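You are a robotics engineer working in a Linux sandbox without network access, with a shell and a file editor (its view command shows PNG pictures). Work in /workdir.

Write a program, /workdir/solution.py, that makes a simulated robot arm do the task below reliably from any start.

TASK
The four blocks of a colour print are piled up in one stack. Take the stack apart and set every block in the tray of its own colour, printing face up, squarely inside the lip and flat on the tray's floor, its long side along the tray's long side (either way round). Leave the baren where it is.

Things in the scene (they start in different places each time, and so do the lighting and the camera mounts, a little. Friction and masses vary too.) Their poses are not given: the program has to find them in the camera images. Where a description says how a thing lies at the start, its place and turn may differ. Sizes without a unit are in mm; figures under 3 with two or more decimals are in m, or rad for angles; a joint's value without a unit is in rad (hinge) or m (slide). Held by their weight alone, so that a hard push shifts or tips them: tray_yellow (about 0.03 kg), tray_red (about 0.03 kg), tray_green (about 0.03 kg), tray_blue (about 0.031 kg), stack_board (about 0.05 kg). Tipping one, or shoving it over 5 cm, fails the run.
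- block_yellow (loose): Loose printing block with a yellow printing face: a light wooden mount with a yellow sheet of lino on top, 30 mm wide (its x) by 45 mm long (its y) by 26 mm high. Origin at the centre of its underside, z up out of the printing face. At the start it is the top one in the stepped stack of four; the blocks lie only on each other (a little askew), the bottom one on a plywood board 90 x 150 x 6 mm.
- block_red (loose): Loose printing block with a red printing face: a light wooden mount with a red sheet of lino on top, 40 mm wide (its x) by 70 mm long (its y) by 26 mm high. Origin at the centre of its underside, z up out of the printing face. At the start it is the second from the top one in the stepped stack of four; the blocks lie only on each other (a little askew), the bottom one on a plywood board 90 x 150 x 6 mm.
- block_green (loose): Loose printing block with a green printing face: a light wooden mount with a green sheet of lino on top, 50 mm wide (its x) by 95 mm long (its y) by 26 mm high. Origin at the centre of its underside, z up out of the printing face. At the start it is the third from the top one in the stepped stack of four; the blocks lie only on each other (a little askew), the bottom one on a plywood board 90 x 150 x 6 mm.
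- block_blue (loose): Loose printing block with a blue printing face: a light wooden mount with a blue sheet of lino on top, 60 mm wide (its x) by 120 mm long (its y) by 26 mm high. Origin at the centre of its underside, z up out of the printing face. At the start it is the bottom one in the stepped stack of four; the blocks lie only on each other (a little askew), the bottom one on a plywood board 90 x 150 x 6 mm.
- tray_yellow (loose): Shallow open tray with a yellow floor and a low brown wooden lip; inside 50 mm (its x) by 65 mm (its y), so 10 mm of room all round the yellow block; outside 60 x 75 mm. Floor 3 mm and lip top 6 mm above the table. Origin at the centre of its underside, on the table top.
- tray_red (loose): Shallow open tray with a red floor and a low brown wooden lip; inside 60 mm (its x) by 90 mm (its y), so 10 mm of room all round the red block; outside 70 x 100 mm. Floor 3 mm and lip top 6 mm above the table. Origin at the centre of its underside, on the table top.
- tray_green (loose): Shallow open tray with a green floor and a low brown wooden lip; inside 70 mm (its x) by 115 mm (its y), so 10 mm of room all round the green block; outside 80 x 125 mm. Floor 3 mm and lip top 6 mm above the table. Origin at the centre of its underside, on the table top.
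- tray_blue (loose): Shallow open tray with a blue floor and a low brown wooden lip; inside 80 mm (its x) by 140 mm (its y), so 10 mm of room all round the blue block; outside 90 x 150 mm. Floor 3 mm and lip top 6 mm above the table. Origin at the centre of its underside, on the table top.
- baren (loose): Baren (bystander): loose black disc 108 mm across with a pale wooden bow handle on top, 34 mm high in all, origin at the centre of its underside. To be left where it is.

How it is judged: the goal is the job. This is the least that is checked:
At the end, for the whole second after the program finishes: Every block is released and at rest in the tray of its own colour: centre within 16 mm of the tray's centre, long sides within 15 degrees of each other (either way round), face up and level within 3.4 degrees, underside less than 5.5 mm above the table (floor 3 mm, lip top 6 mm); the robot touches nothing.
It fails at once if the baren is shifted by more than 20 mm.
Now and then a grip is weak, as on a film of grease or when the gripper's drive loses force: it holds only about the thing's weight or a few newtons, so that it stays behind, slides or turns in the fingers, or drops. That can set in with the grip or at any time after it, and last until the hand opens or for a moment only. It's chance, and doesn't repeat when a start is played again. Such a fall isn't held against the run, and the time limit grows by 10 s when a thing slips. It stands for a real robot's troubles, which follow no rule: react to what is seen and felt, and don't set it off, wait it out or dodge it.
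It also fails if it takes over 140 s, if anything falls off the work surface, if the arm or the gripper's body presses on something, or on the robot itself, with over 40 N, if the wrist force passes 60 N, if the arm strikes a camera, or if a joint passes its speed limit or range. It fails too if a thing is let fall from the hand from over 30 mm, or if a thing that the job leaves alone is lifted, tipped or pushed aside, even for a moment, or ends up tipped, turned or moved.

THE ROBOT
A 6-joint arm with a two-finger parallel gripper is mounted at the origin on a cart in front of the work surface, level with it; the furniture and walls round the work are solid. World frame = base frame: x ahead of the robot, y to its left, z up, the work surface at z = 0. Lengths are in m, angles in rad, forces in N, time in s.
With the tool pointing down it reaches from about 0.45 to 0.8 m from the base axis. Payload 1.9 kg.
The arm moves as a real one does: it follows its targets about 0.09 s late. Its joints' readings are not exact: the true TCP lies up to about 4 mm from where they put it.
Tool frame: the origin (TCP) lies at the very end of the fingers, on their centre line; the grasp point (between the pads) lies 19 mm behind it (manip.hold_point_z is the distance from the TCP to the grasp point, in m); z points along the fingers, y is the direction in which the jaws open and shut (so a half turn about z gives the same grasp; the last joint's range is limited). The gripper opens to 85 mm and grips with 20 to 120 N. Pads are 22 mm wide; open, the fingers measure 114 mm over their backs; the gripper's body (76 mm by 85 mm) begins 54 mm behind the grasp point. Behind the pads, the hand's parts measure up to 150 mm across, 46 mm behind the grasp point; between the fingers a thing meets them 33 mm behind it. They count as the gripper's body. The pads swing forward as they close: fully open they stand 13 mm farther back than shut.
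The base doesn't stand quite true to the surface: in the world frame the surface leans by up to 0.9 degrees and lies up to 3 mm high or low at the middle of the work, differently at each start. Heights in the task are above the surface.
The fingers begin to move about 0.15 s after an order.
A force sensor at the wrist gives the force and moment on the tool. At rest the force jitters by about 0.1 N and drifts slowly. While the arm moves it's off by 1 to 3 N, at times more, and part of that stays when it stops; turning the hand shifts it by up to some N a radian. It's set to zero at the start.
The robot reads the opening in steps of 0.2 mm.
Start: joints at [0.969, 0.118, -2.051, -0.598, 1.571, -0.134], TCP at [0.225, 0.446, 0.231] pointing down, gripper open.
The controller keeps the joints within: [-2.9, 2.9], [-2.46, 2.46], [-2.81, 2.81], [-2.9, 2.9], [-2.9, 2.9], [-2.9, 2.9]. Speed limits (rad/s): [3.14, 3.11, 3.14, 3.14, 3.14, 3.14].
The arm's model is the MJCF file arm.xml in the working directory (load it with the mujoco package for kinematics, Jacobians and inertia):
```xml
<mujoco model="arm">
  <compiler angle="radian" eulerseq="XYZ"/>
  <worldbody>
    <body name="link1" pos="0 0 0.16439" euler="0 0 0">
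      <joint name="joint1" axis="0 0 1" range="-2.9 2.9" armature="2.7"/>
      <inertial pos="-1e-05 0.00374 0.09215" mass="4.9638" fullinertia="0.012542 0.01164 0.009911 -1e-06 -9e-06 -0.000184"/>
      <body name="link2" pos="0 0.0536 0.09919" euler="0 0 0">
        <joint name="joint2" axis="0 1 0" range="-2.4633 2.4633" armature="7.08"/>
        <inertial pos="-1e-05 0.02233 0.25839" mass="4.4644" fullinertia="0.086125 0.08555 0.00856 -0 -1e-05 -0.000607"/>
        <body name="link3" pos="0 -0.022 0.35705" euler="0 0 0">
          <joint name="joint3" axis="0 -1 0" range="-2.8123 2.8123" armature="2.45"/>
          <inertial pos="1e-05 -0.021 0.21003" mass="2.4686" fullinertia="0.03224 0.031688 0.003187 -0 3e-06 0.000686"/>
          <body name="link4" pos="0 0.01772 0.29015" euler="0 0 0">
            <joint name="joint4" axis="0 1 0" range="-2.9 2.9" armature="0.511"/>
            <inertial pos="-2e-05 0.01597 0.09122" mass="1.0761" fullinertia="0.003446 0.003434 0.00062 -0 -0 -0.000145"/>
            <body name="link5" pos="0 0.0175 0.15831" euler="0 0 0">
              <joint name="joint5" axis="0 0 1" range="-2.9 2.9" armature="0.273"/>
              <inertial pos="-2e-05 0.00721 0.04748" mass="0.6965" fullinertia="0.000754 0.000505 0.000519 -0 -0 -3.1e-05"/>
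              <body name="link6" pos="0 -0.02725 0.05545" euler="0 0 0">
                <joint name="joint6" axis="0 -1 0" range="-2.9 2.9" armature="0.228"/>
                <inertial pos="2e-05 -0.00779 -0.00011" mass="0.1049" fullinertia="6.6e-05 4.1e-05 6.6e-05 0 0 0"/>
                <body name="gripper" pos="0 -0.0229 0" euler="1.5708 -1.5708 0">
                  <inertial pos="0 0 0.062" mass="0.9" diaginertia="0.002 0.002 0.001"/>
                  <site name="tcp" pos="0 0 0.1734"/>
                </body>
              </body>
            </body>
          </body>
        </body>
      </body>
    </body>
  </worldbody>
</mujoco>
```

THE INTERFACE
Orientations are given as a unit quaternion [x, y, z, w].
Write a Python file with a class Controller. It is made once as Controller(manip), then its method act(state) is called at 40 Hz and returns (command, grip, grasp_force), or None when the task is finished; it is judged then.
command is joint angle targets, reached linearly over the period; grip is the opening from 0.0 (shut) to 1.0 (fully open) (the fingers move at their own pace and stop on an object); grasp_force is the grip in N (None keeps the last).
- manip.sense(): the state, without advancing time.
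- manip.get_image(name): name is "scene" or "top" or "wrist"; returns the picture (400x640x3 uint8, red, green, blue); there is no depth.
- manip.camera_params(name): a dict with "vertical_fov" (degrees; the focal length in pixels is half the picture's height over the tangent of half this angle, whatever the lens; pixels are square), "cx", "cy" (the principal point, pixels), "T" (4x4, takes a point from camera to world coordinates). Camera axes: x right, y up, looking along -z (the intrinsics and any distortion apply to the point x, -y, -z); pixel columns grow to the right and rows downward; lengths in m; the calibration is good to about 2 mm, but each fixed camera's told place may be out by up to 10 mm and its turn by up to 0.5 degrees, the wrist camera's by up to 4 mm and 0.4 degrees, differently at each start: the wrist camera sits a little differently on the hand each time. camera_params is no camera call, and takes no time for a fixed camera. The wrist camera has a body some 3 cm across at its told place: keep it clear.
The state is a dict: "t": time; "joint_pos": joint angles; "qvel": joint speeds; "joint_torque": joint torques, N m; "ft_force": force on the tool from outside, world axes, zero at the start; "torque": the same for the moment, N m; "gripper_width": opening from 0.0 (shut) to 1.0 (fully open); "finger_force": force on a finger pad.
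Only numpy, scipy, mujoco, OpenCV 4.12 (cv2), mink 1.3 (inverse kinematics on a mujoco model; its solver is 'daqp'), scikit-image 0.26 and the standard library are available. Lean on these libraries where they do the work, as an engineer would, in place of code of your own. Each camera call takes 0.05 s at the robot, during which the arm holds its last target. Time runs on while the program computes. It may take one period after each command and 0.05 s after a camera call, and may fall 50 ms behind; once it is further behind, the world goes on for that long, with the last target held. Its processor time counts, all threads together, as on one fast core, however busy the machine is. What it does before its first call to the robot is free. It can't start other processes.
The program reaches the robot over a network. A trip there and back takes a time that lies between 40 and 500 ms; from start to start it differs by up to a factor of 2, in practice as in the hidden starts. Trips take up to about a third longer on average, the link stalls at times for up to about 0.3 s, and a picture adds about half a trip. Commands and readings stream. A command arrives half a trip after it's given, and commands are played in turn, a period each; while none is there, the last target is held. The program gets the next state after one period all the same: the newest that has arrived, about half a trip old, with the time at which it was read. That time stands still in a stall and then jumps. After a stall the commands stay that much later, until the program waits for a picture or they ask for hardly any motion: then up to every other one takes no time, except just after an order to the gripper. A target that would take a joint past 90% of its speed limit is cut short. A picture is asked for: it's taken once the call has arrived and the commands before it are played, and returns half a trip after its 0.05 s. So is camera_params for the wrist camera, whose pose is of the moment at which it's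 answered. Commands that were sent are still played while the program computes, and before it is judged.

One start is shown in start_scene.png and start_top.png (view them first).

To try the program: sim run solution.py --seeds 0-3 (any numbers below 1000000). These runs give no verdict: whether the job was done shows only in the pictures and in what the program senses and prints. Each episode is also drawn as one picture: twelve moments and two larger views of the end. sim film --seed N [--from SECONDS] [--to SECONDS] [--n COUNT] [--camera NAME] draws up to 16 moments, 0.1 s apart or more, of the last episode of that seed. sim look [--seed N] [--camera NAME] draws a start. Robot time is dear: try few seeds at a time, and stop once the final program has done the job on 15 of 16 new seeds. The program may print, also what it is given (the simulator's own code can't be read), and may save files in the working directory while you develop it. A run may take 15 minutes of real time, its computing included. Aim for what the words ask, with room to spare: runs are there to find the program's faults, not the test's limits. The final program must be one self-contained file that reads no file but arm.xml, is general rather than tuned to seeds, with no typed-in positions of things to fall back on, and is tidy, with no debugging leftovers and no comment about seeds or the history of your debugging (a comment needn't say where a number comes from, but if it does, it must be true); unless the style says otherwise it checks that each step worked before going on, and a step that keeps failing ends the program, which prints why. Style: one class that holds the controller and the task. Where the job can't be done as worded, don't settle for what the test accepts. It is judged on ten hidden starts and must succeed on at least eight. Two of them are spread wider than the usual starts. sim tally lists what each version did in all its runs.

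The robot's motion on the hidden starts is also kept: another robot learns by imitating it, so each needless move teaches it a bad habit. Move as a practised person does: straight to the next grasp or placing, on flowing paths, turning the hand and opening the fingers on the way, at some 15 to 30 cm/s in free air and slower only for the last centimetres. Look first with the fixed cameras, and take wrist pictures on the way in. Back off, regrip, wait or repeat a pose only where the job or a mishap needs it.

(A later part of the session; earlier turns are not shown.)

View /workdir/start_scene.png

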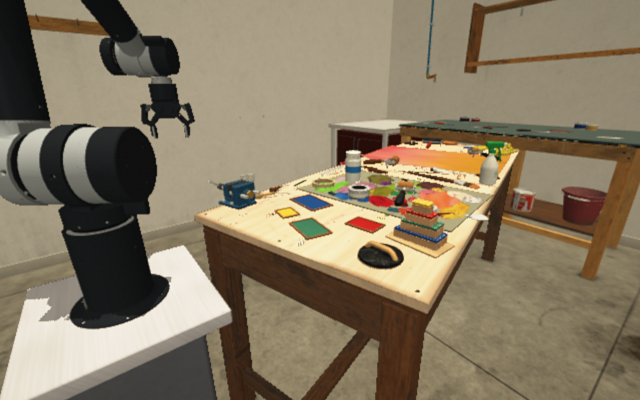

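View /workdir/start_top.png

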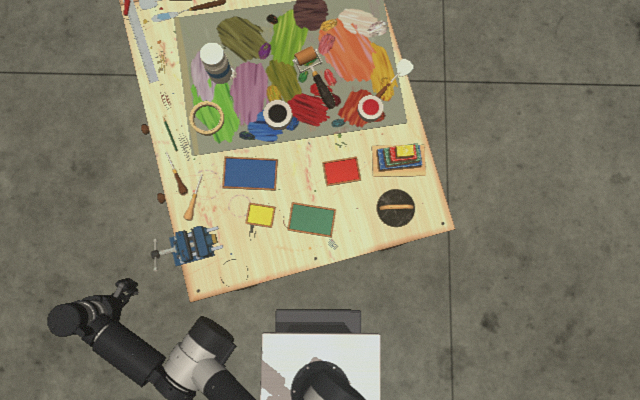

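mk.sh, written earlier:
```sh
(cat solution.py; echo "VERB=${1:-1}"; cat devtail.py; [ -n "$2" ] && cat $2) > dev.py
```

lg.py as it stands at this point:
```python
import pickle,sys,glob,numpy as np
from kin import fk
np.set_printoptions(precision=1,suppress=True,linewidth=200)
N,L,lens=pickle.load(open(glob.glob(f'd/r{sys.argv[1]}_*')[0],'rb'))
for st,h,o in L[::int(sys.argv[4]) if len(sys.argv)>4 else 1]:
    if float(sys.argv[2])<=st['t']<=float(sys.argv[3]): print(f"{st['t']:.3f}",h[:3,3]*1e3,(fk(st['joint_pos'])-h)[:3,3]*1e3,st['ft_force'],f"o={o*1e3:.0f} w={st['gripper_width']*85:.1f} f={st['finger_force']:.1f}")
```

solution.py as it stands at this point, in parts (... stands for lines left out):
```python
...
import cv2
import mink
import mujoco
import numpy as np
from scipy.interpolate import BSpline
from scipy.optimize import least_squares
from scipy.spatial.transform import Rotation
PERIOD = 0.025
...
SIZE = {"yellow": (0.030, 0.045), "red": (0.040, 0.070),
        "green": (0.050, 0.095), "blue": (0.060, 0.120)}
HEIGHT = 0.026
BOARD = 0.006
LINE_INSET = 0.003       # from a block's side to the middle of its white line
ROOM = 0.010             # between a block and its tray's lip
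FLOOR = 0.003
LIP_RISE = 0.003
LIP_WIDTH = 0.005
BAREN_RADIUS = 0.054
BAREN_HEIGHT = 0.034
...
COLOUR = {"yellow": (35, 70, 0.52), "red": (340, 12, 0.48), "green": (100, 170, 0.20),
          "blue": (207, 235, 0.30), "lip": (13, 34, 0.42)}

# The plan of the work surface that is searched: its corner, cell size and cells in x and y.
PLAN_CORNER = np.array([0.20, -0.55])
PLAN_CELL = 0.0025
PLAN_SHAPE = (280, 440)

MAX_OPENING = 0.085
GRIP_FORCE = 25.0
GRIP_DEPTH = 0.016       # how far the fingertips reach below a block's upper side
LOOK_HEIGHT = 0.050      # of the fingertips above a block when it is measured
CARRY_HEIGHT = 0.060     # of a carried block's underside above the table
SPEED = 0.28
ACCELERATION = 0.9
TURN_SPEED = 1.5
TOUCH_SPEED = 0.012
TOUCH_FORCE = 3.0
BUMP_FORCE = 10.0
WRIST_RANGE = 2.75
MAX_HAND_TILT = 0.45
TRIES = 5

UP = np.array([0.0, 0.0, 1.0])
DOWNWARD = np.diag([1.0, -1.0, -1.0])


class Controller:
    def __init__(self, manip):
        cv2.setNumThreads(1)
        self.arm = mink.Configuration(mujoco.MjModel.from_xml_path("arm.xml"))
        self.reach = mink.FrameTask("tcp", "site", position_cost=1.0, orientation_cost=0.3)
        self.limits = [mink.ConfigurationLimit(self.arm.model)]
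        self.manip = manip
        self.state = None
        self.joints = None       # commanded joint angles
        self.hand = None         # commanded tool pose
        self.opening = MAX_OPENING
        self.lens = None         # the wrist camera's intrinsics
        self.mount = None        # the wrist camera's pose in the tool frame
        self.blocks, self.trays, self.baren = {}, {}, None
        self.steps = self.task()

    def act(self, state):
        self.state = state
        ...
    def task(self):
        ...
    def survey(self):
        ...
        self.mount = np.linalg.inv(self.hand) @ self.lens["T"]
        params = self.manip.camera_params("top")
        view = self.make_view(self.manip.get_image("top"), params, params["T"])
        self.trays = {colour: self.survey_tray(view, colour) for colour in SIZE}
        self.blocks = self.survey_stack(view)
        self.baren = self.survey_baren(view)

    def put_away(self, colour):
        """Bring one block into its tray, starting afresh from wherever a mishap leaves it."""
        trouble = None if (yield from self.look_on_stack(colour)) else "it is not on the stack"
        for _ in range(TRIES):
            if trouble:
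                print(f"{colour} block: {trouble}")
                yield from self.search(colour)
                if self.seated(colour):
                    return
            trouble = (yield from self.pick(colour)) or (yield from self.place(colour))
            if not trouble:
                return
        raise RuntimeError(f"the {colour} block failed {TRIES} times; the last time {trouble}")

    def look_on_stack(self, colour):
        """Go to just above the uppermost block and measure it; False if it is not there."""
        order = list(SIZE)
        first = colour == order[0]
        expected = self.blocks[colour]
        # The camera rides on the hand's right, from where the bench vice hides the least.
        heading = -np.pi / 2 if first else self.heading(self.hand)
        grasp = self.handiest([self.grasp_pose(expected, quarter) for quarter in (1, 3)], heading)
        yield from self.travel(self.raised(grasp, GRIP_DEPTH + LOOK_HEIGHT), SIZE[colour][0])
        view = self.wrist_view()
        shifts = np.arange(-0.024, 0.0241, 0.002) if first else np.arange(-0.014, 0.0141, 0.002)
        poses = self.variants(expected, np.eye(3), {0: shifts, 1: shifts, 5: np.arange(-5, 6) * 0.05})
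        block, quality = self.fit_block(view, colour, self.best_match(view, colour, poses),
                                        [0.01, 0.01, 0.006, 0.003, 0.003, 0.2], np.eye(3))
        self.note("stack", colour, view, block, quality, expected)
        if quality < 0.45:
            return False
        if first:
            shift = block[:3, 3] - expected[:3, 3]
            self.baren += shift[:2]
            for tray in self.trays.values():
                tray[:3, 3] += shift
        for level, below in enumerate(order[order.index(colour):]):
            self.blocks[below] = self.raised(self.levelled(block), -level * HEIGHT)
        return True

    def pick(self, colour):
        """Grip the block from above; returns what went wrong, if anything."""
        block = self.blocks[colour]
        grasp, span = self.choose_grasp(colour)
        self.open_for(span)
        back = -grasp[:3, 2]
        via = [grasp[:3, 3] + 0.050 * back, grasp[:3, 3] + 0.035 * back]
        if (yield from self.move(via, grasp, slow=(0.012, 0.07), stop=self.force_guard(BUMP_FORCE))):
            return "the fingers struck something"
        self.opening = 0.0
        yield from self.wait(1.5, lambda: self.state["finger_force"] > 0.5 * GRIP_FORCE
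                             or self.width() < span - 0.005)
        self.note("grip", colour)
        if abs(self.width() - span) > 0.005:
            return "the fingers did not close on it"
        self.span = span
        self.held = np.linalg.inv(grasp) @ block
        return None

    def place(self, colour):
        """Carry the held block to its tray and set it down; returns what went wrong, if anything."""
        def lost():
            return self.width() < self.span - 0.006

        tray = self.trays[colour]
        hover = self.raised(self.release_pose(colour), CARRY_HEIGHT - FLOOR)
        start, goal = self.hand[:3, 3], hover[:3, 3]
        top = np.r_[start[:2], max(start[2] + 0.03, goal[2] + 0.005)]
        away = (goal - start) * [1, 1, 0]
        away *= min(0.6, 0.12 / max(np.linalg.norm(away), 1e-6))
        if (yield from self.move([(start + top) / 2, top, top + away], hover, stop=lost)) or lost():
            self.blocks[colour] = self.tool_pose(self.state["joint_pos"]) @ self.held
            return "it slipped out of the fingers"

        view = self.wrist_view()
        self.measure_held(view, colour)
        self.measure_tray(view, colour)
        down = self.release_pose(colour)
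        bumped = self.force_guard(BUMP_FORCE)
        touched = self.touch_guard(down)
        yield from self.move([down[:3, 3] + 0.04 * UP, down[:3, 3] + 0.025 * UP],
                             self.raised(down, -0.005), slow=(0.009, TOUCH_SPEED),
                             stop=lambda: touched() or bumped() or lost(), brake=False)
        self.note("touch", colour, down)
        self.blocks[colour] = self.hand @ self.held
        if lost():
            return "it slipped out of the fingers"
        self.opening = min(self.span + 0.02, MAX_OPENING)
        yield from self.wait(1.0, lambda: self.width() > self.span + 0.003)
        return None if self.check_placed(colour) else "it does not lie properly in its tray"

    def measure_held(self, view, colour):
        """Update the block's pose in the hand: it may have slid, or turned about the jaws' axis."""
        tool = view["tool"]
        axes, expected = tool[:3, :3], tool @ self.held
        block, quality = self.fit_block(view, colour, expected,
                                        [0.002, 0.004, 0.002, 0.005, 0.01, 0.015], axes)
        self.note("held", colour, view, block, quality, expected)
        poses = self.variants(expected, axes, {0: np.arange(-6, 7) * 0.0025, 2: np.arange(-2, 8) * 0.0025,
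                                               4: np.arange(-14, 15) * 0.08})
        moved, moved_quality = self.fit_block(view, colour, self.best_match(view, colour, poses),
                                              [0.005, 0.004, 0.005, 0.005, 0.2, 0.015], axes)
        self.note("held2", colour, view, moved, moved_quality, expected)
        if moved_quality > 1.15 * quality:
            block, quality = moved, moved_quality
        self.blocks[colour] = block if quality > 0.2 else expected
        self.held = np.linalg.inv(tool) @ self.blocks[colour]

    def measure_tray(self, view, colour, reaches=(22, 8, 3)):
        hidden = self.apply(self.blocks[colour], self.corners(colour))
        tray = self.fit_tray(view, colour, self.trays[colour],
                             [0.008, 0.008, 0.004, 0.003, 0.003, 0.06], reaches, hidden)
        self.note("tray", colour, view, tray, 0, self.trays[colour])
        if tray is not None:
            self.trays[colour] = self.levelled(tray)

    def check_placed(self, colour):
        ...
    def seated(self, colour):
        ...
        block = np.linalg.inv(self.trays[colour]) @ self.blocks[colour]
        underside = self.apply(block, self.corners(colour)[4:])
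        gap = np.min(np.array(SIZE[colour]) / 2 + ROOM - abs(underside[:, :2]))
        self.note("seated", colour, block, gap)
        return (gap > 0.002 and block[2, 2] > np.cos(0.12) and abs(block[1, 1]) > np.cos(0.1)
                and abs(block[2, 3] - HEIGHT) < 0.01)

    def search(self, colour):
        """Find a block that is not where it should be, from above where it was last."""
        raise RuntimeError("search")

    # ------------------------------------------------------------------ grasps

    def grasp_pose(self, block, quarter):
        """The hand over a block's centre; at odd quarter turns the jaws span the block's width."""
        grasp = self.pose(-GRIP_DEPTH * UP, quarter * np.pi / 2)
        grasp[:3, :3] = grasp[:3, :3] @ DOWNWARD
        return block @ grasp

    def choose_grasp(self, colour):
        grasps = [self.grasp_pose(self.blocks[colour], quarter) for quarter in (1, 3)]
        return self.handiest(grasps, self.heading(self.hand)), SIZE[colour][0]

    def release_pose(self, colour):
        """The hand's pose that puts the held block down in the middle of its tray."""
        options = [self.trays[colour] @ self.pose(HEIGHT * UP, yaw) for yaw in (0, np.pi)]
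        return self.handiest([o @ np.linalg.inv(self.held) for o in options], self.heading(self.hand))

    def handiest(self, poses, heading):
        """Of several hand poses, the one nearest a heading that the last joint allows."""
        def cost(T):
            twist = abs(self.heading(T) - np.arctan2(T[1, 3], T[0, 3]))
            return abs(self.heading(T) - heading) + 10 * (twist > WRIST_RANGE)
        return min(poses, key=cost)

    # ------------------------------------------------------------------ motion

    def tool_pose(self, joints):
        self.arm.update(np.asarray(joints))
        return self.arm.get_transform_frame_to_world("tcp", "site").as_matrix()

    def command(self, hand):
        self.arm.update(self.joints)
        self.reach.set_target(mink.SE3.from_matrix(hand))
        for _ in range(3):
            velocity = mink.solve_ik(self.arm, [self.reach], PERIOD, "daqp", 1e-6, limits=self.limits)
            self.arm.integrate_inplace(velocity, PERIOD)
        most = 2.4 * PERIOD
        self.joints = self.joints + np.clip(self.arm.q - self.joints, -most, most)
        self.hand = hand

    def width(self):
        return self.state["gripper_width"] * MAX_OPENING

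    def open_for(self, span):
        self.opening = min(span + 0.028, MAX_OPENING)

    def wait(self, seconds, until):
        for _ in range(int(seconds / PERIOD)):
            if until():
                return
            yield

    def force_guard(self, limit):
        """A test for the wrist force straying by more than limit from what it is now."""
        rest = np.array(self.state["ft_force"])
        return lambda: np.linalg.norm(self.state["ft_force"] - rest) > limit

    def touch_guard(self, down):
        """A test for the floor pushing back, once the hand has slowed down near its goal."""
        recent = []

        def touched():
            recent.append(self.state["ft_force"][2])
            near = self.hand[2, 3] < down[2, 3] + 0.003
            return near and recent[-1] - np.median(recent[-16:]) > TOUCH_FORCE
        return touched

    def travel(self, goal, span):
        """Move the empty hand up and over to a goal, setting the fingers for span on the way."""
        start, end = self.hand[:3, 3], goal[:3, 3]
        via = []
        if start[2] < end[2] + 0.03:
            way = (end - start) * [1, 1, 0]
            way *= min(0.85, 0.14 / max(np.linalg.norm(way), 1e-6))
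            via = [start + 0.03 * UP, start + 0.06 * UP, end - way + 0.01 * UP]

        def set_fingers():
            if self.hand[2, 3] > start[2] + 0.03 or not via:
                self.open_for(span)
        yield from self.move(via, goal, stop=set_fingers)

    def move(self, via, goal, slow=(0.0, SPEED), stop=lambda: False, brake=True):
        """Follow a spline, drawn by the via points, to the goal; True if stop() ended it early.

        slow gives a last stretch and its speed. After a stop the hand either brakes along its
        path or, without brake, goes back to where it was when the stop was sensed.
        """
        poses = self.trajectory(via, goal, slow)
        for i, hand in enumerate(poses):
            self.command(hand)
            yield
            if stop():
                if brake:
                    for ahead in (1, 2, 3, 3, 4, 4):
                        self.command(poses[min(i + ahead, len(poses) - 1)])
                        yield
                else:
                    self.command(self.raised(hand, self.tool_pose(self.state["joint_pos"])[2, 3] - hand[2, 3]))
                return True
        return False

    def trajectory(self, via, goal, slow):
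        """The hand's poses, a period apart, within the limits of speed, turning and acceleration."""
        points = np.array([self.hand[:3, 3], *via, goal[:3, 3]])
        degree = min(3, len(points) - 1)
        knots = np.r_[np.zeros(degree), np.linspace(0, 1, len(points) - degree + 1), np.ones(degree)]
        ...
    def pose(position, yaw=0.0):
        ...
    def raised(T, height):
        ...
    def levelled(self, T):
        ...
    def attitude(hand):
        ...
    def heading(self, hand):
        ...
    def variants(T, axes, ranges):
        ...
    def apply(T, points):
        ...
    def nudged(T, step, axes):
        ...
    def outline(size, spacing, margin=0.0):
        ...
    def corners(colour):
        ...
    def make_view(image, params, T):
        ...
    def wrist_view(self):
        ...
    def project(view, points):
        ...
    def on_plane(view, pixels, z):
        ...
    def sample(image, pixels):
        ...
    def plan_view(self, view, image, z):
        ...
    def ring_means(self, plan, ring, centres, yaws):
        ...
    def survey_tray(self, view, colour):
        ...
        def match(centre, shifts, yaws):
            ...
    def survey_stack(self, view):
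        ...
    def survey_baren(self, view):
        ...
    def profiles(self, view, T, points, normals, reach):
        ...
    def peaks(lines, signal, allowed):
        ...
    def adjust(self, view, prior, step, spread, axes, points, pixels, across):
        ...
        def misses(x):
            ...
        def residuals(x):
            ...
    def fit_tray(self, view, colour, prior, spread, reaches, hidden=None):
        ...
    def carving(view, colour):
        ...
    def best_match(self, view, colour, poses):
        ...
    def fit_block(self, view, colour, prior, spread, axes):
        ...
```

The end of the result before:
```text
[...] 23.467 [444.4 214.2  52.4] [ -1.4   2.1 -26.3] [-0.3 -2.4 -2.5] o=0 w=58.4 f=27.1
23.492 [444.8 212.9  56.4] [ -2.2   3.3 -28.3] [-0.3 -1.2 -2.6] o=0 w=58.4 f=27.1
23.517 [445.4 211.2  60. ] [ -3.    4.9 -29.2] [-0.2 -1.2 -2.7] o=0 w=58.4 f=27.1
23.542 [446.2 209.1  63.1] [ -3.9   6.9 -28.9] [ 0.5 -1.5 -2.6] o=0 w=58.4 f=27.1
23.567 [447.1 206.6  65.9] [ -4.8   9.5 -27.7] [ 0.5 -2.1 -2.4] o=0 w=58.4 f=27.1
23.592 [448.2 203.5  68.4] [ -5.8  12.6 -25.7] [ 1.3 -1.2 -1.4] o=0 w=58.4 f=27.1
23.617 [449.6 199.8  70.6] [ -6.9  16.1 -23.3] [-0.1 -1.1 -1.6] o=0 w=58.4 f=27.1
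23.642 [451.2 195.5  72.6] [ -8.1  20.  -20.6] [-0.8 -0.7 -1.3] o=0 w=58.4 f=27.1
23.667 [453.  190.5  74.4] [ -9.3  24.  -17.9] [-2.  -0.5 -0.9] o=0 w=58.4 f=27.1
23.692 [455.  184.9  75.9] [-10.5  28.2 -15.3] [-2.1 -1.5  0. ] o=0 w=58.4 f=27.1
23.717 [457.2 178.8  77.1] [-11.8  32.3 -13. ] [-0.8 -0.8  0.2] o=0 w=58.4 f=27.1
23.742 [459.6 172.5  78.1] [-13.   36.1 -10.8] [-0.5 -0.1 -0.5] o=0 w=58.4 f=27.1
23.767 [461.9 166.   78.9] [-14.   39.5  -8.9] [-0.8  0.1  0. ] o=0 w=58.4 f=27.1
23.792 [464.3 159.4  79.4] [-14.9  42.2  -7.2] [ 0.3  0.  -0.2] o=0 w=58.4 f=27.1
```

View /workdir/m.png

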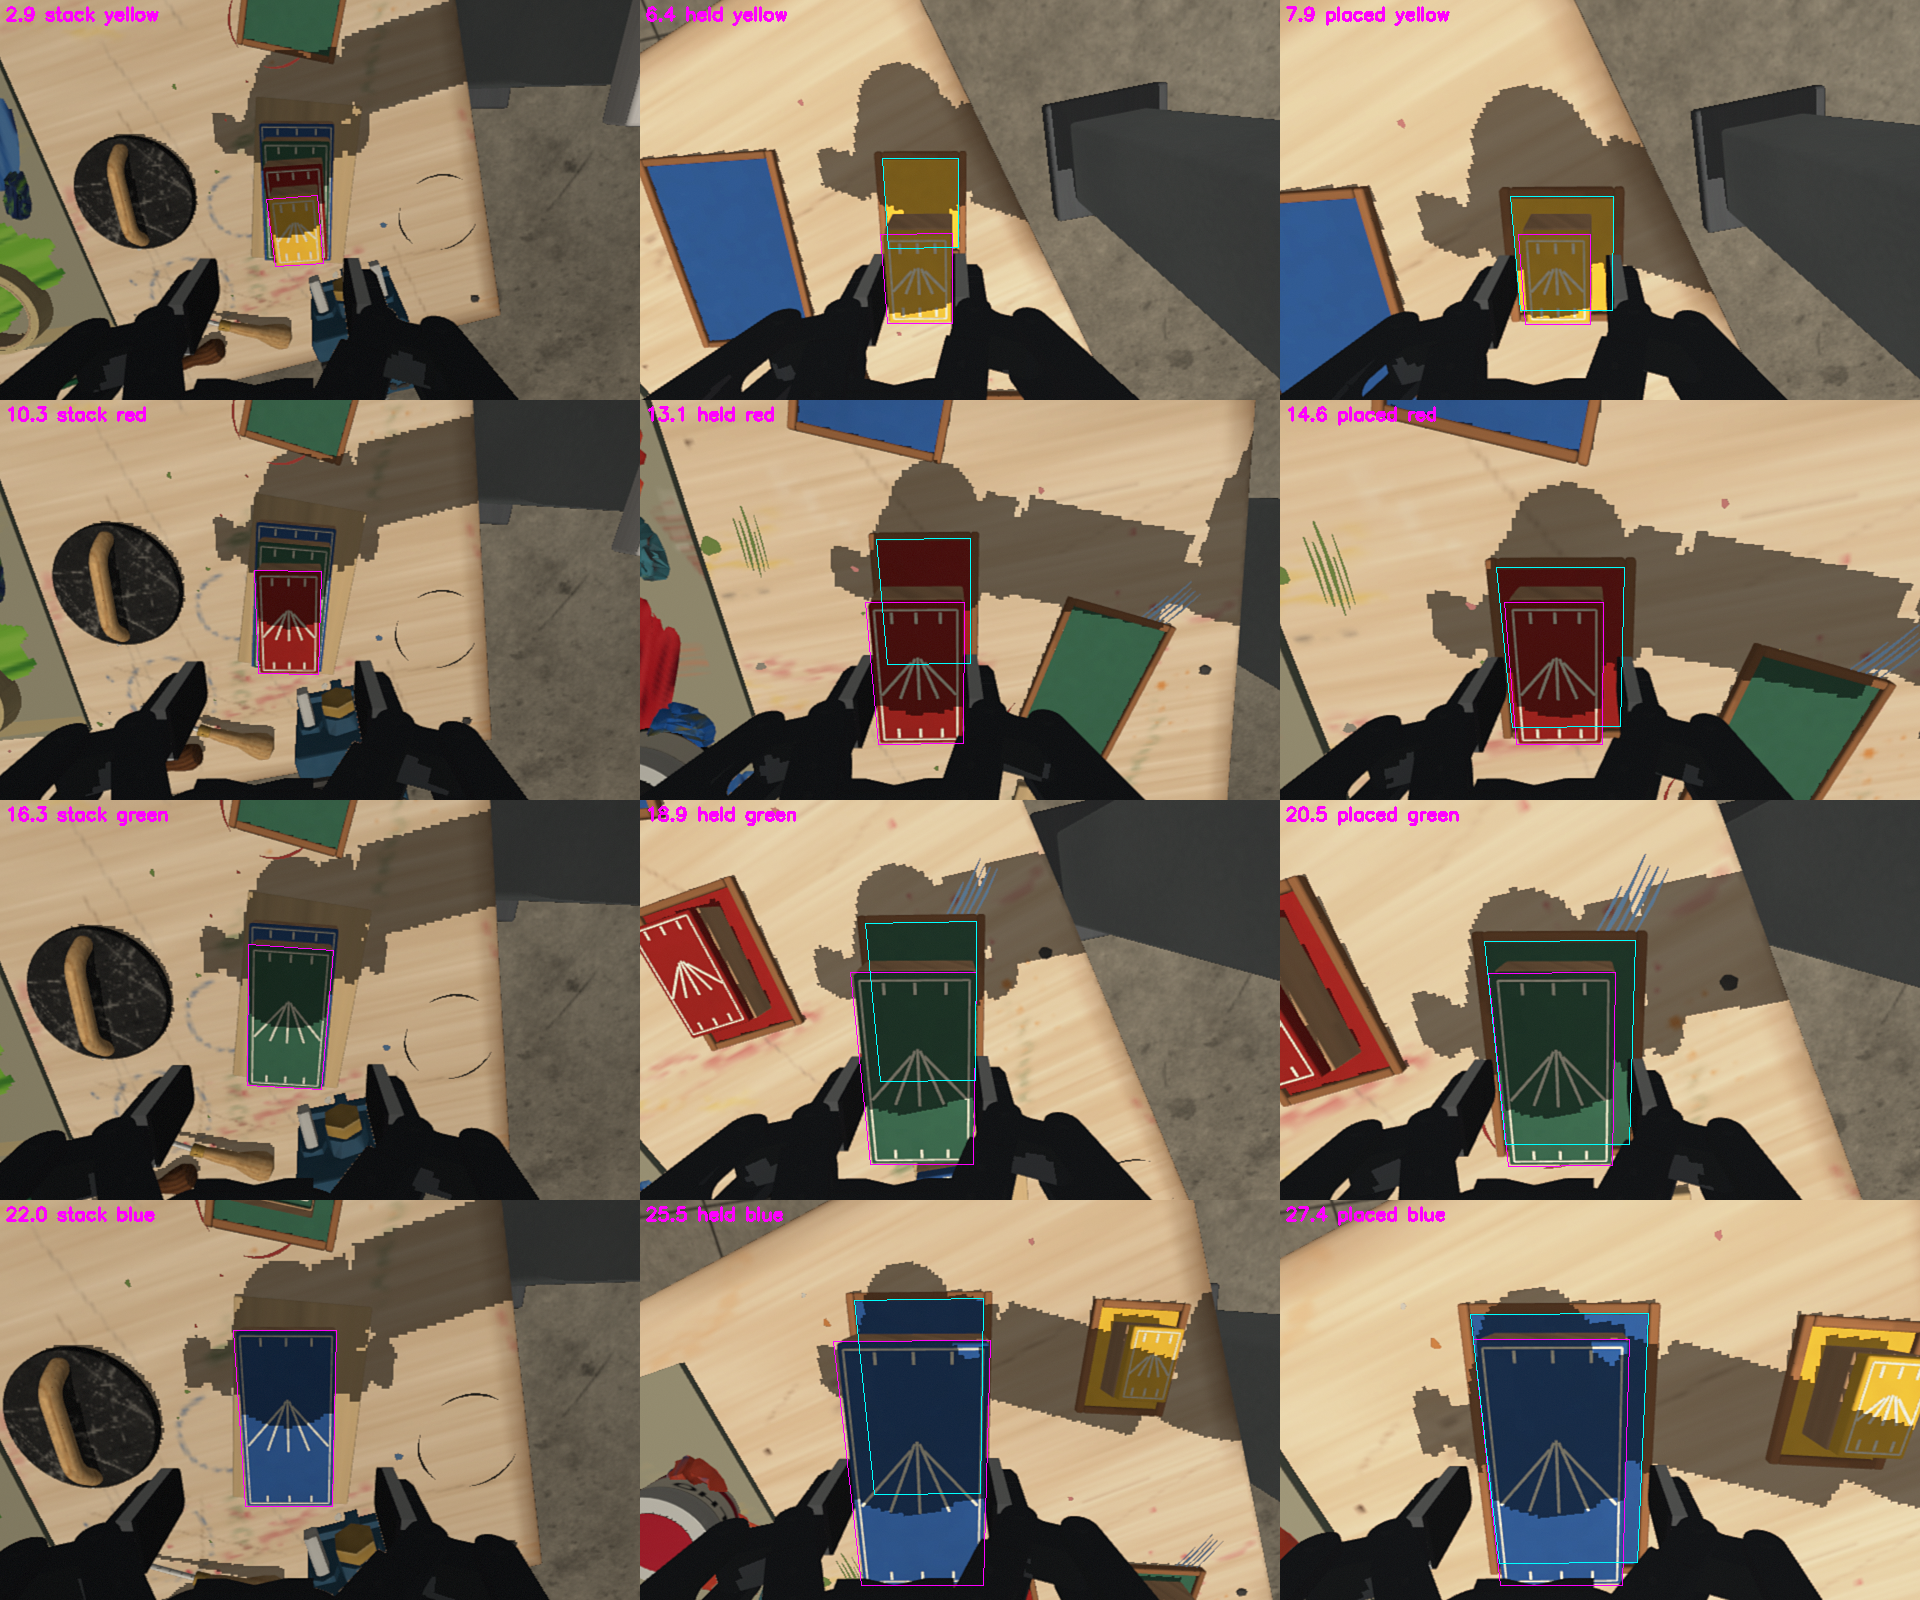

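```bash
cd /workdir; python - <<'E'
s=open('solution.py').read()
def cut(a,b,new):
    global s
    i=s.index(a); j=s.index(b,i); s=s[:i]+new+s[j:]
s=s.replace("GRIP_FORCE = 25.0","GRIP_FORCE = 20.0").replace("MAX_HAND_TILT = 0.45\n","")
s=s.replace('''        self.blocks, self.trays, self.baren = {}, {}, None
''','''        self.blocks, self.trays, self.baren = {}, {}, None
        self.held = None         # the held block's pose in the tool frame
        self.span = None         # its size between the fingers
        self.jaw_middle = 0.0    # the tool frame's y at which the camera sees a gripped block
''')
cut("    def put_away","    def look_on_stack",'''    def put_away(self, colour):
        """Bring one block into its tray, starting afresh from wherever a mishap leaves it."""
        trouble = None if (yield from self.look_on_stack(colour)) else "it is not on the stack"
        for _ in range(TRIES):
            if trouble:
                print(f"{colour} block: {trouble}")
                yield from self.search(colour)
                if self.seated(colour):
                    return
                yield from self.look_closely(colour)
            trouble = ((yield from self.pick(colour)) or (yield from self.carry(colour))
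                       or (yield from self.set_down(colour)))
            if not trouble:
                return
        raise RuntimeError(f"the {colour} block failed {TRIES} times; the last time {trouble}")

''')
s=s.replace('''        grasp = self.handiest([self.grasp_pose(expected, quarter) for quarter in (1, 3)], heading)
        yield from self.travel(self.raised(grasp, GRIP_DEPTH + LOOK_HEIGHT), SIZE[colour][0])
''','''        grasp = min((self.grasp_pose(expected, quarter) for quarter in (1, 3)),
                    key=lambda hand: self.awkwardness(hand, heading))
        yield from self.travel(self.raised(grasp, GRIP_DEPTH + LOOK_HEIGHT), colour, SIZE[colour][0])
''')
cut("    def pick(","    def measure_held",'''    def pick(self, colour):
        """Grip the block; returns what went wrong, if anything."""
        grasp, self.span = self.choose_grasp(colour)
        self.held = np.linalg.inv(grasp) @ self.blocks[colour]
        self.open_for(self.span)
        via = [grasp[:3, 3] - back * grasp[:3, 2] for back in (0.050, 0.035)]
        if (yield from self.move(via, grasp, slow=(0.012, 0.07), stop=self.force_guard(BUMP_FORCE))):
            return "the fingers struck something"
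        self.opening = 0.0
        yield from self.wait(1.2, lambda: self.width() < self.span + 0.001)
        yield from self.wait(0.2, lambda: self.state["finger_force"] > 0.5 * GRIP_FORCE)
        self.note("grip", colour)
        if abs(self.width() - self.span) > 0.005:
            return "the fingers did not close on it"
        return None

    def lost(self):
        return self.width() < self.span - 0.006

    def carry(self, colour):
        """Bring the held block to above its tray; returns what went wrong, if anything."""
        hover = self.raised(self.release_pose(colour), CARRY_HEIGHT - FLOOR)
        start, end = self.hand[:3, 3], hover[:3, 3]
        top = np.r_[start[:2], max(start[2] + 0.03, end[2] + 0.005)]
        way = (end - start) * [1, 1, 0]
        way *= min(0.6, 0.12 / max(np.linalg.norm(way), 1e-6))
        via = self.over_stack(end, colour) or [(start + top) / 2, top, top + way]

        def slipped():
            self.blocks[colour] = self.tool_pose(self.state["joint_pos"]) @ self.held
            return self.lost()
        return "it slipped out of the fingers" if (yield from self.move(via, hover, stop=slipped)) else None

    def set_down(self, colour):
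        """Lower the held block to the tray's floor and let go; returns what went wrong, if anything."""
        hover = self.hand
        for _ in range(TRIES):
            view = self.wrist_view()
            if self.lost():
                return "it slipped out of the fingers"
            self.measure_held(view, colour)
            self.measure_tray(view, colour)
            down = self.release_pose(colour)
            bumped, touched = self.force_guard(BUMP_FORCE), self.touch_guard(down)
            yield from self.move([down[:3, 3] + 0.04 * UP, down[:3, 3] + 0.025 * UP],
                                 self.raised(down, -0.004), slow=(0.007, TOUCH_SPEED),
                                 stop=lambda: touched() or bumped() or self.lost(), brake=False)
            self.note("touch", colour, down)
            self.blocks[colour] = self.hand @ self.held
            if self.lost():
                return "it slipped out of the fingers"
            if self.hand[2, 3] < down[2, 3] + GRIP_DEPTH:
                self.opening = min(self.span + 0.02, MAX_OPENING)
                yield from self.wait(1.0, lambda: self.width() > self.span + 0.003)
                return None if self.check_placed(colour) else "it does not lie properly in its tray"
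            yield from self.move([], hover)
        raise RuntimeError(f"something blocks the way down into the {colour} tray")

''')
cut("        if moved_quality > 1.15","    def measure_tray",'''        if moved_quality > 1.15 * quality:
            block, quality = moved, moved_quality
        self.blocks[colour] = block if quality > 0.2 else expected
        self.held = np.linalg.inv(tool) @ self.blocks[colour]
        if quality > 0.6:
            self.jaw_middle = self.held[1, 3]

''')
cut("    def search(","    # ------------------------------------------------------------------ motion",'''    def search(self, colour):
        """Find a block after a mishap: from here, then from above, then from round about."""
        place = self.blocks[colour][:3, 3].copy()
        self.open_for(SIZE[colour][0])
        yield from self.wait(0.6, lambda: self.width() > self.opening - 0.02)
        heading = self.heading(self.hand)
        across = heading + np.pi / 2 * np.sign(np.arctan2(place[1], place[0]) - heading)
        views = [None, (heading, 0.0, 0.19), (heading, 0.14, 0.13), (heading, -0.14, 0.13),
                 (across, -0.14, 0.13), (across, 0.14, 0.13), (across, 0.0, 0.30)]
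        for viewpoint in views:
            if viewpoint:
                yaw, aside, height = viewpoint
                hand = self.pose([*place[:2], height], yaw) @ self.pose([-0.03, aside, 0.0])
                hand[:3, :3] = hand[:3, :3] @ DOWNWARD
                hand[:2, 3] *= np.clip(np.hypot(*hand[:2, 3]), 0.38, 0.78) / np.hypot(*hand[:2, 3])
                yield from self.travel(hand, colour, MAX_OPENING)
            view = self.wrist_view()
            if self.find_block(view, colour):
                self.measure_tray(view, colour)
                return
        raise RuntimeError(f"the {colour} block's printing face is nowhere to be seen")

    def look_closely(self, colour):
        """Go to where the block can be approached from, and measure it again from there."""
        grasp, span = self.choose_grasp(colour)
        hover = grasp @ self.pose(-(GRIP_DEPTH + LOOK_HEIGHT) * UP)
        yield from self.travel(hover, colour, span)
        self.find_block(self.wrist_view(), colour)

    # ------------------------------------------------------------------ grasps

    def grasp_pose(self, block, quarter, lean=0.0):
        """The hand at a block's centre, leaning about the jaws' axis.

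        At odd quarter turns the jaws span the block's width, at even ones its length.
        """
        centre = self.pose(-HEIGHT / 2 * UP, quarter * np.pi / 2)
        centre[:3, :3] = centre[:3, :3] @ DOWNWARD @ Rotation.from_euler("y", lean).as_matrix()
        beyond = GRIP_DEPTH - HEIGHT / 2 - 0.008 * abs(lean)
        return block @ centre @ self.pose([0.0, -self.jaw_middle, beyond])

    def choose_grasp(self, colour):
        """The best hand pose and its span: upright and across the width wherever there is room.

        A block on its side is gripped leaning, so that leaning the other way sets it face up.
        A positive lean turns the face towards the camera.
        """
        heading, options = self.heading(self.hand), []
        for quarter in range(4):
            span = SIZE[colour][1 - quarter % 2]
            for lean in (0.0, 0.4, 0.8, -0.4, -0.8) if span < MAX_OPENING - 0.01 else ():
                hand = self.grasp_pose(self.blocks[colour], quarter, lean)
                cost = (self.awkwardness(hand, heading) + self.crowding(hand, colour, span + 0.028)
                        + 2.5 * abs(lean) + (lean < 0) + (quarter % 2 == 0))
                options.append((cost, hand, span))
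        return min(options, key=lambda option: option[0])[1:]

    def release_pose(self, colour):
        """The hand's pose that puts the held block down in the middle of its tray.

        If the hand has no room to level a block that sits askew, one edge is set down first.
        """
        heading, options = self.heading(self.hand), []
        underside = self.corners(colour)[4:]
        for yaw in (0, np.pi):
            flat = self.trays[colour] @ self.pose(HEIGHT * UP, yaw)
            jaws = flat[:3, :3] @ self.held[1, :3]
            for askew in (0.0, 0.25, -0.25, 0.5, -0.5):
                block = self.nudged(flat, np.r_[0, 0, 0, askew * jaws], np.eye(3))
                turned = self.apply(block, underside)
                lowest = turned[:, 2].argmin()
                block[:3, 3] += self.apply(flat, underside)[lowest] - turned[lowest]
                hand = block @ np.linalg.inv(self.held)
                cost = (self.awkwardness(hand, heading) + self.crowding(hand, colour, self.span + 0.02)
                        + 4 * abs(askew))
                options.append((cost, hand))
        return min(options, key=lambda option: option[0])[1]

    def awkwardness(self, hand, heading):
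        """The cost of a hand pose: its tilt, its turn from a heading, the last joint's range."""
        *tilt, own = self.attitude(hand)
        twist = abs(own - np.arctan2(hand[1, 3], hand[0, 3]))
        return 2 * np.hypot(*tilt) + 0.3 * abs(own - heading) + 10 * (twist > WRIST_RANGE)

    def crowding(self, hand, colour, opening):
        """The cost of the hand coming close to the table, the baren or another block."""
        half = min(opening, MAX_OPENING) / 2
        shape = [(0.011, half, 0.0), (0.011, half + 0.015, -0.005), (0.011, half + 0.015, -0.025),
                 (0.015, half + 0.025, -0.045), (0.018, 0.075, -0.065), (0.018, 0.05, -0.065),
                 (0.038, 0.043, -0.073), (0.038, 0.015, -0.073), (0.038, 0.043, -0.11),
                 (0.04, 0.04, -0.15), (0.045, 0.03, -0.19)]
        signs = np.array([[x, y, 1] for x in (-1, 1) for y in (-1, 1)])
        camera = self.mount[:3, 3] + 0.022 * np.vstack([np.eye(3), -np.eye(3)])
        points = self.apply(hand, np.vstack([(signs[:, None] * shape).reshape(-1, 3), camera]))
        table = min(tray[2, 3] for tray in self.trays.values()) - FLOOR
        height = points[:, 2] - table
        gaps = [height, np.maximum(np.linalg.norm(points[:, :2] - self.baren, axis=1) - BAREN_RADIUS,
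                                   height - BAREN_HEIGHT)]
        for other, block in self.blocks.items():
            if other != colour:
                local = self.apply(np.linalg.inv(block), points) + HEIGHT / 2 * UP
                gaps.append(np.max(abs(local) - np.array([*SIZE[other], HEIGHT]) / 2, axis=1))
        return 400 * max(0.0, 0.003 - np.min(gaps))

''')
cut("    def travel(","    def move(",'''    def over_stack(self, end, colour):
        """Via points over what is left of the stack if it stands in the way, else None."""
        start = self.hand[:3, 3]
        line = np.linspace(start[:2], end[:2], 20)
        tops = [T[2, 3] for other, T in self.blocks.items()
                if other != colour and T[2, 3] > CARRY_HEIGHT - 0.015
                and np.linalg.norm(line - T[:2, 3], axis=1).min() < 0.15
                and np.linalg.norm(self.blocks[colour][:2, 3] - T[:2, 3]) > 0.03]
        if not tops or min(start[2], end[2]) > max(tops) + 0.03:
            return None
        level = max(max(tops) + 0.06, start[2], end[2])
        return [np.r_[start[:2], level - 0.02], np.r_[start[:2], level], np.r_[end[:2], level]]

    def travel(self, goal, colour, span):
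        """Move the empty hand up and over to a goal, setting the fingers for span on the way."""
        start, end = self.hand[:3, 3], goal[:3, 3]
        way = (end - start) * [1, 1, 0]
        way *= min(0.85, 0.14 / max(np.linalg.norm(way), 1e-6))
        via = self.over_stack(end, colour) or []
        if not via and start[2] < end[2] - 0.02:
            rise = min(0.06, end[2] - start[2])
            via = [start + rise / 2 * UP, start + rise * UP, end - way + 0.01 * UP]

        def set_fingers():
            if self.hand[2, 3] > start[2] + 0.02 or not via:
                self.open_for(span)
        yield from self.move(via, goal, stop=set_fingers)
        self.open_for(span)

''')
s+='''
    def find_block(self, view, colour):
        """Look for the block's face anywhere in the picture, at any tilt; True if it is found."""
        carved = self.carving(view, colour)[1]
        size = np.array(SIZE[colour])
        guesses = [self.blocks[colour]]
        for mask, extent in ((carved, size - 2 * LINE_INSET), (view[colour], size)):
            closed = cv2.morphologyEx(mask, cv2.MORPH_CLOSE, np.ones((7, 7)))
            contours = cv2.findContours(closed, cv2.RETR_EXTERNAL, cv2.CHAIN_APPROX_SIMPLE)[0]
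            hulls = [cv2.convexHull(contour) for contour in contours]
            hulls = [h for h in hulls if len(h) >= 4 and cv2.contourArea(h) > 120]
            hulls.sort(key=lambda hull: -cv2.fillConvexPoly(np.zeros_like(carved), hull, 1)[carved > 0].sum(dtype=int))
            for hull in hulls[:2]:
                guesses += self.poses_of_quad(view, cv2.approxPolyN(hull, 4).reshape(-1, 2), extent)
        best, found = 0.0, None
        shifts = np.arange(-3, 4) * 0.002
        for guess in guesses:
            start = self.best_match(view, colour, self.variants(guess, guess[:3, :3], {0: shifts, 1: shifts}))
            block, quality = self.fit_block(view, colour, start, [0.01, 0.01, 0.02, 0.15, 0.15, 0.15], np.eye(3))
            if quality > best and 0.0 < block[2, 3] < 0.13 and block[2, 2] > -0.3:
                best, found = quality, block
            if best > 0.92:
                break
        self.note("found", colour, view, found, best, self.blocks[colour])
        if best < 0.6:
            return False
        self.blocks[colour] = found
        return True

    def poses_of_quad(self, view, quad, size):
        """The poses in which a rectangle of this size, facing the camera, shows as the quad."""
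        if len(quad) != 4:
            return []
        flat = (quad - view["centre"]) / abs(view["scale"])
        if cv2.contourArea(np.float32(flat), oriented=True) > 0:
            flat = flat[::-1]
        model = np.array([[-1, -1, 0], [1, -1, 0], [1, 1, 0], [-1, 1, 0]]) * np.r_[size, 0] / 2
        poses = []
        for first in (0, 1):
            _, turns, shifts, _ = cv2.solvePnPGeneric(model, np.roll(flat, first, 0), np.eye(3), None,
                                                      flags=cv2.SOLVEPNP_IPPE)
            for turn, shift in zip(turns, shifts):
                T = np.eye(4)
                T[:3] = DOWNWARD @ np.c_[cv2.Rodrigues(turn)[0], shift]
                T = view["T"] @ T
                if np.isfinite(T).all() and -0.03 < T[2, 3] < 0.16 and T[2, 2] > -0.4:
                    poses.append(T)
        return poses
'''
open('solution.py','w').write(s)
E
cat > t3.py <<'E'
import pickle,sys,glob,cv2,numpy as np,time
from solution import *
np.set_printoptions(precision=1,suppress=True,linewidth=200)
c=Controller(None); c.note=lambda *a: setattr(c,'q',a[4])
N,L,lens=pickle.load(open(glob.glob(f'd/r{sys.argv[1]}_*')[0],'rb'))
done=set()
for what,col,t,im,T,tool,P,E,dbg in N:
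    if t in done: continue
    done.add(t); v=c.make_view(im,lens,T)
    for k in SIZE:
        c.blocks[k]=c.pose([0,0,0.03]); t0=time.time(); ok=c.find_block(v,k)
        print(what,col,'|',k,ok,round(c.q,2),c.blocks[k][:3,3]*1e3,np.degrees(np.arccos(c.blocks[k][2,2])).round(1),round(time.time()-t0,2))
E
python t3.py 2; sh mk.sh 0; sim run dev.py --seeds 1-4
```

```text
stack yellow | yellow True 0.98 [441.6 212.8 117.6] 0.6 0.16
stack yellow | red False 0.54 [ 0.  0. 30.] 0.0 0.26
stack yellow | green True 0.63 [475.3 255.9  11.1] 80.6 0.37
stack yellow | blue False 0.38 [ 0.  0. 30.] 0.0 0.41
held yellow | yellow True 1.0 [ 448.1 -193.5   93.4] 0.9 0.08
held yellow | red False 0.0 [ 0.  0. 30.] 0.0 0.01
held yellow | green False 0.0 [ 0.  0. 30.] 0.0 0.01
held yellow | blue False 0.0 [ 0.  0. 30.] 0.0 0.04
placed yellow | yellow False 0.58 [ 0.  0. 30.] 0.0 0.35
placed yellow | red False 0.0 [ 0.  0. 30.] 0.0 0.01
placed yellow | green False 0.0 [ 0.  0. 30.] 0.0 0.01
placed yellow | blue False 0.0 [ 0.  0. 30.] 0.0 0.02
stack red | yellow False 0.0 [ 0.  0. 30.] 0.0 0.04
stack red | red True 0.95 [441.4 214.   90.7] 0.5 0.11
stack red | green True 0.76 [467.7 241.6  50.7] 99.6 0.46
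stack red | blue False 0.34 [ 0.  0. 30.] 0.0 0.36
held red | yellow False 0.0 [ 0.  0. 30.] 0.0 0.01
held red | red True 0.66 [555.5 -17.9 105.4] 7.5 0.44
held red | green False 0.0 [ 0.  0. 30.] 0.0 0.04
held red | blue False 0.0 [ 0.  0. 30.] 0.0 0.03
placed red | yellow False 0.0 [ 0.  0. 30.] 0.0 0.01
placed red | red True 0.66 [560.3 -21.4  45. ] 7.6 0.34
placed red | green False 0.0 [ 0.  0. 30.] 0.0 0.03
placed red | blue False 0.0 [ 0.  0. 30.] 0.0 0.03
stack green | yellow False 0.0 [ 0.  0. 30.] 0.0 0.06
stack green | red False 0.0 [ 0.  0. 30.] 0.0 0.01
stack green | green True 0.98 [442.7 213.8  65.3] 0.8 0.17
stack green | blue False 0.39 [ 0.  0. 30.] 0.0 0.33
held green | yellow False 0.0 [ 0.  0. 30.] 0.0 0.01
held green | red True 0.76 [559.2 -17.2  42.6] 2.2 0.36
held green | green True 0.95 [436.7  42.5  94. ] 1.0 0.04
held green | blue False 0.0 [ 0.  0. 30.] 0.0 0.02
placed green | yellow False 0.0 [ 0.  0. 30.] 0.0 0.01
placed green | red False 0.0 [ 0.  0. 30.] 0.0 0.1
placed green | green True 0.99 [441.8  39.4  33.8] 0.6 0.11
placed green | blue False 0.0 [ 0.  0. 30.] 0.0 0.01
stack blue | yellow False 0.0 [ 0.  0. 30.] 0.0 0.04
stack blue | red False 0.0 [ 0.  0. 30.] 0.0 0.01
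stack blue | green False 0.0 [ 0.  0. 30.] 0.0 0.04
stack blue | blue True 0.97 [443.6 216.5  38.4] 0.8 0.15
held blue | yellow True 0.84 [ 462.8 -207.6   45.9] 7.3 0.36
held blue | red False 0.0 [ 0.  0. 30.] 0.0 0.03
held blue | green False 0.0 [ 0.  0. 30.] 0.0 0.01
held blue | blue True 0.81 [ 588.7 -183.3   93.7] 1.2 0.35
placed blue | yellow False 0.34 [ 0.  0. 30.] 0.0 0.31
placed blue | red False 0.0 [ 0.  0. 30.] 0.0 0.01
placed blue | green False 0.0 [ 0.  0. 30.] 0.0 0.02
placed blue | blue True 0.61 [ 594.9 -189.1   39.5] 4.1 0.45
seed 1: ran (19.79 s, 0.66 s of it while the program computed)
  peaks (forces smoothed over 0.04 s; joint_speed as a share of its limit): {'wrist_N': 2.52, 'joint_speed': 0.72}
  printed:
    8.6 touch yellow dz=-4.0 F=[-1.1  0.4 -0.3]
    yellow block: it does not lie properly in its tray
    9.0 found yellow q=0.58 n=36/38 p=[586.2  78.7  29.7] d=[ -2.9 -47.4   2.1] r=[ 51.4  -4.1 -12.6]
    10.7 found yellow q=0.29 n=17/17 p=[586.7 105.2  87.4] d=[  2.4 -21.5  59.8] r=[96.7  4.5 -0.6]
    11.8 found yellow NONE
    13.4 found yellow NONE
    15.2 found yellow q=0.55 n=14/14 p=[587.3 103.1  42.6] d=[  2.6 -23.7  14.9] r=[ 33.1  48.6 117.1]
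    16.9 found yellow NONE
    18.4 found yellow NONE
    Stopped: the yellow block's printing face is nowhere to be seen
    saved 3
seed 2: ran (33.46 s, 0.33 s of it while the program computed)
  peaks (forces smoothed over 0.04 s; joint_speed as a share of its limit): {'wrist_N': 15.44, 'joint_speed': 0.34}
  printed:
    7.1 touch yellow dz=0.9 F=[-5.2  0.  25.6]
    7.5 seated yellow p=[ 1.8 -1.2 26.2] yaw=-0.1 gap=8.2
    red block: it slipped out of the fingers
    11.7 found red q=1.00 n=98/98 p=[ 644.7 -176.5   83.4] d=[  1.5  -5.5 -22.8] r=[0.4 0.2 0. ]
    11.7 seated red p=[-237.1  412.    80.9] yaw=17.6 gap=-406.3
    12.8 found red q=0.98 n=96/96 p=[ 643.9 -177.3   82.9] d=[-0.9 -0.7 -0.4] r=[ 0.1 -0.2 -0.1]
    17.3 touch red dz=1.0 F=[-1.8 -1.   9.9]
    17.6 seated red p=[-0.2 -2.9 26.1] yaw=0.2 gap=6.8
    24.2 touch green dz=-2.1 F=[-1.6  0.   6.4]
    24.6 seated green p=[-0.5 -0.9 25.9] yaw=0.1 gap=8.8
    31.1 touch blue dz=-0.6 F=[-2.5 -1.2  6.3]
    31.4 seated blue p=[-1.6  2.  26.1] yaw=-0.0 gap=7.7
    All four blocks lie in their trays.
    saved 6
seed 3: ran (27.47 s, 0.34 s of it while the program computed)
  peaks (forces smoothed over 0.04 s; joint_speed as a share of its limit): {'wrist_N': 16.8, 'joint_speed': 0.39}
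  printed:
    6.5 touch yellow dz=-0.1 F=[-1.4 -0.9  3.5]
    6.9 seated yellow p=[-0.   0.4 25.5] yaw=0.2 gap=9.6
    12.9 touch red dz=0.4 F=[-2.3  1.3  8.8]
    13.3 seated red p=[-1.2  0.3 26.2] yaw=0.2 gap=8.4
    19.3 touch green dz=-0.7 F=[-3.7 -0.4 10.5]
    19.7 seated green p=[ 0.2 -1.7 26.1] yaw=-0.2 gap=8.3
    25.1 touch blue dz=-0.4 F=[-2.9  0.1  7.4]
    25.5 seated blue p=[ 0.6 -1.2 25.6] yaw=0.1 gap=8.8
    All four blocks lie in their trays.
    saved 4
seed 4: ran (27.64 s, 0.42 s of it while the program computed)
  peaks (forces smoothed over 0.04 s; joint_speed as a share of its limit): {'wrist_N': 16.88, 'joint_speed': 0.52}
  printed:
    7.0 touch yellow dz=1.1 F=[1.2 1.5 6.6]
    7.4 seated yellow p=[-0.5 -0.  25.6] yaw=1.2 gap=9.1
    13.0 touch red dz=-2.8 F=[-1.4  0.8  5.2]
    13.4 seated red p=[-0.4 -1.1 23.9] yaw=0.3 gap=8.9
    18.8 touch green dz=-2.3 F=[-2.3  1.6 11.7]
    19.2 seated green p=[ 0.2 -0.1 25.7] yaw=0.0 gap=9.8
    25.2 touch blue dz=-1.7 F=[-1.5 -0.4  7.1]
    25.6 seated blue p=[-0.7  0.9 26.1] yaw=0.1 gap=9.1
    All four blocks lie in their trays.
    saved 5
seed 1 drawn, picture: /workdir/pics/film_7_1.png
seed 2 drawn, picture: /workdir/pics/film_7_2.png
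seed 3 drawn, picture: /workdir/pics/film_7_3.png
seed 4 drawn, picture: /workdir/pics/film_7_4.png
4 run
```

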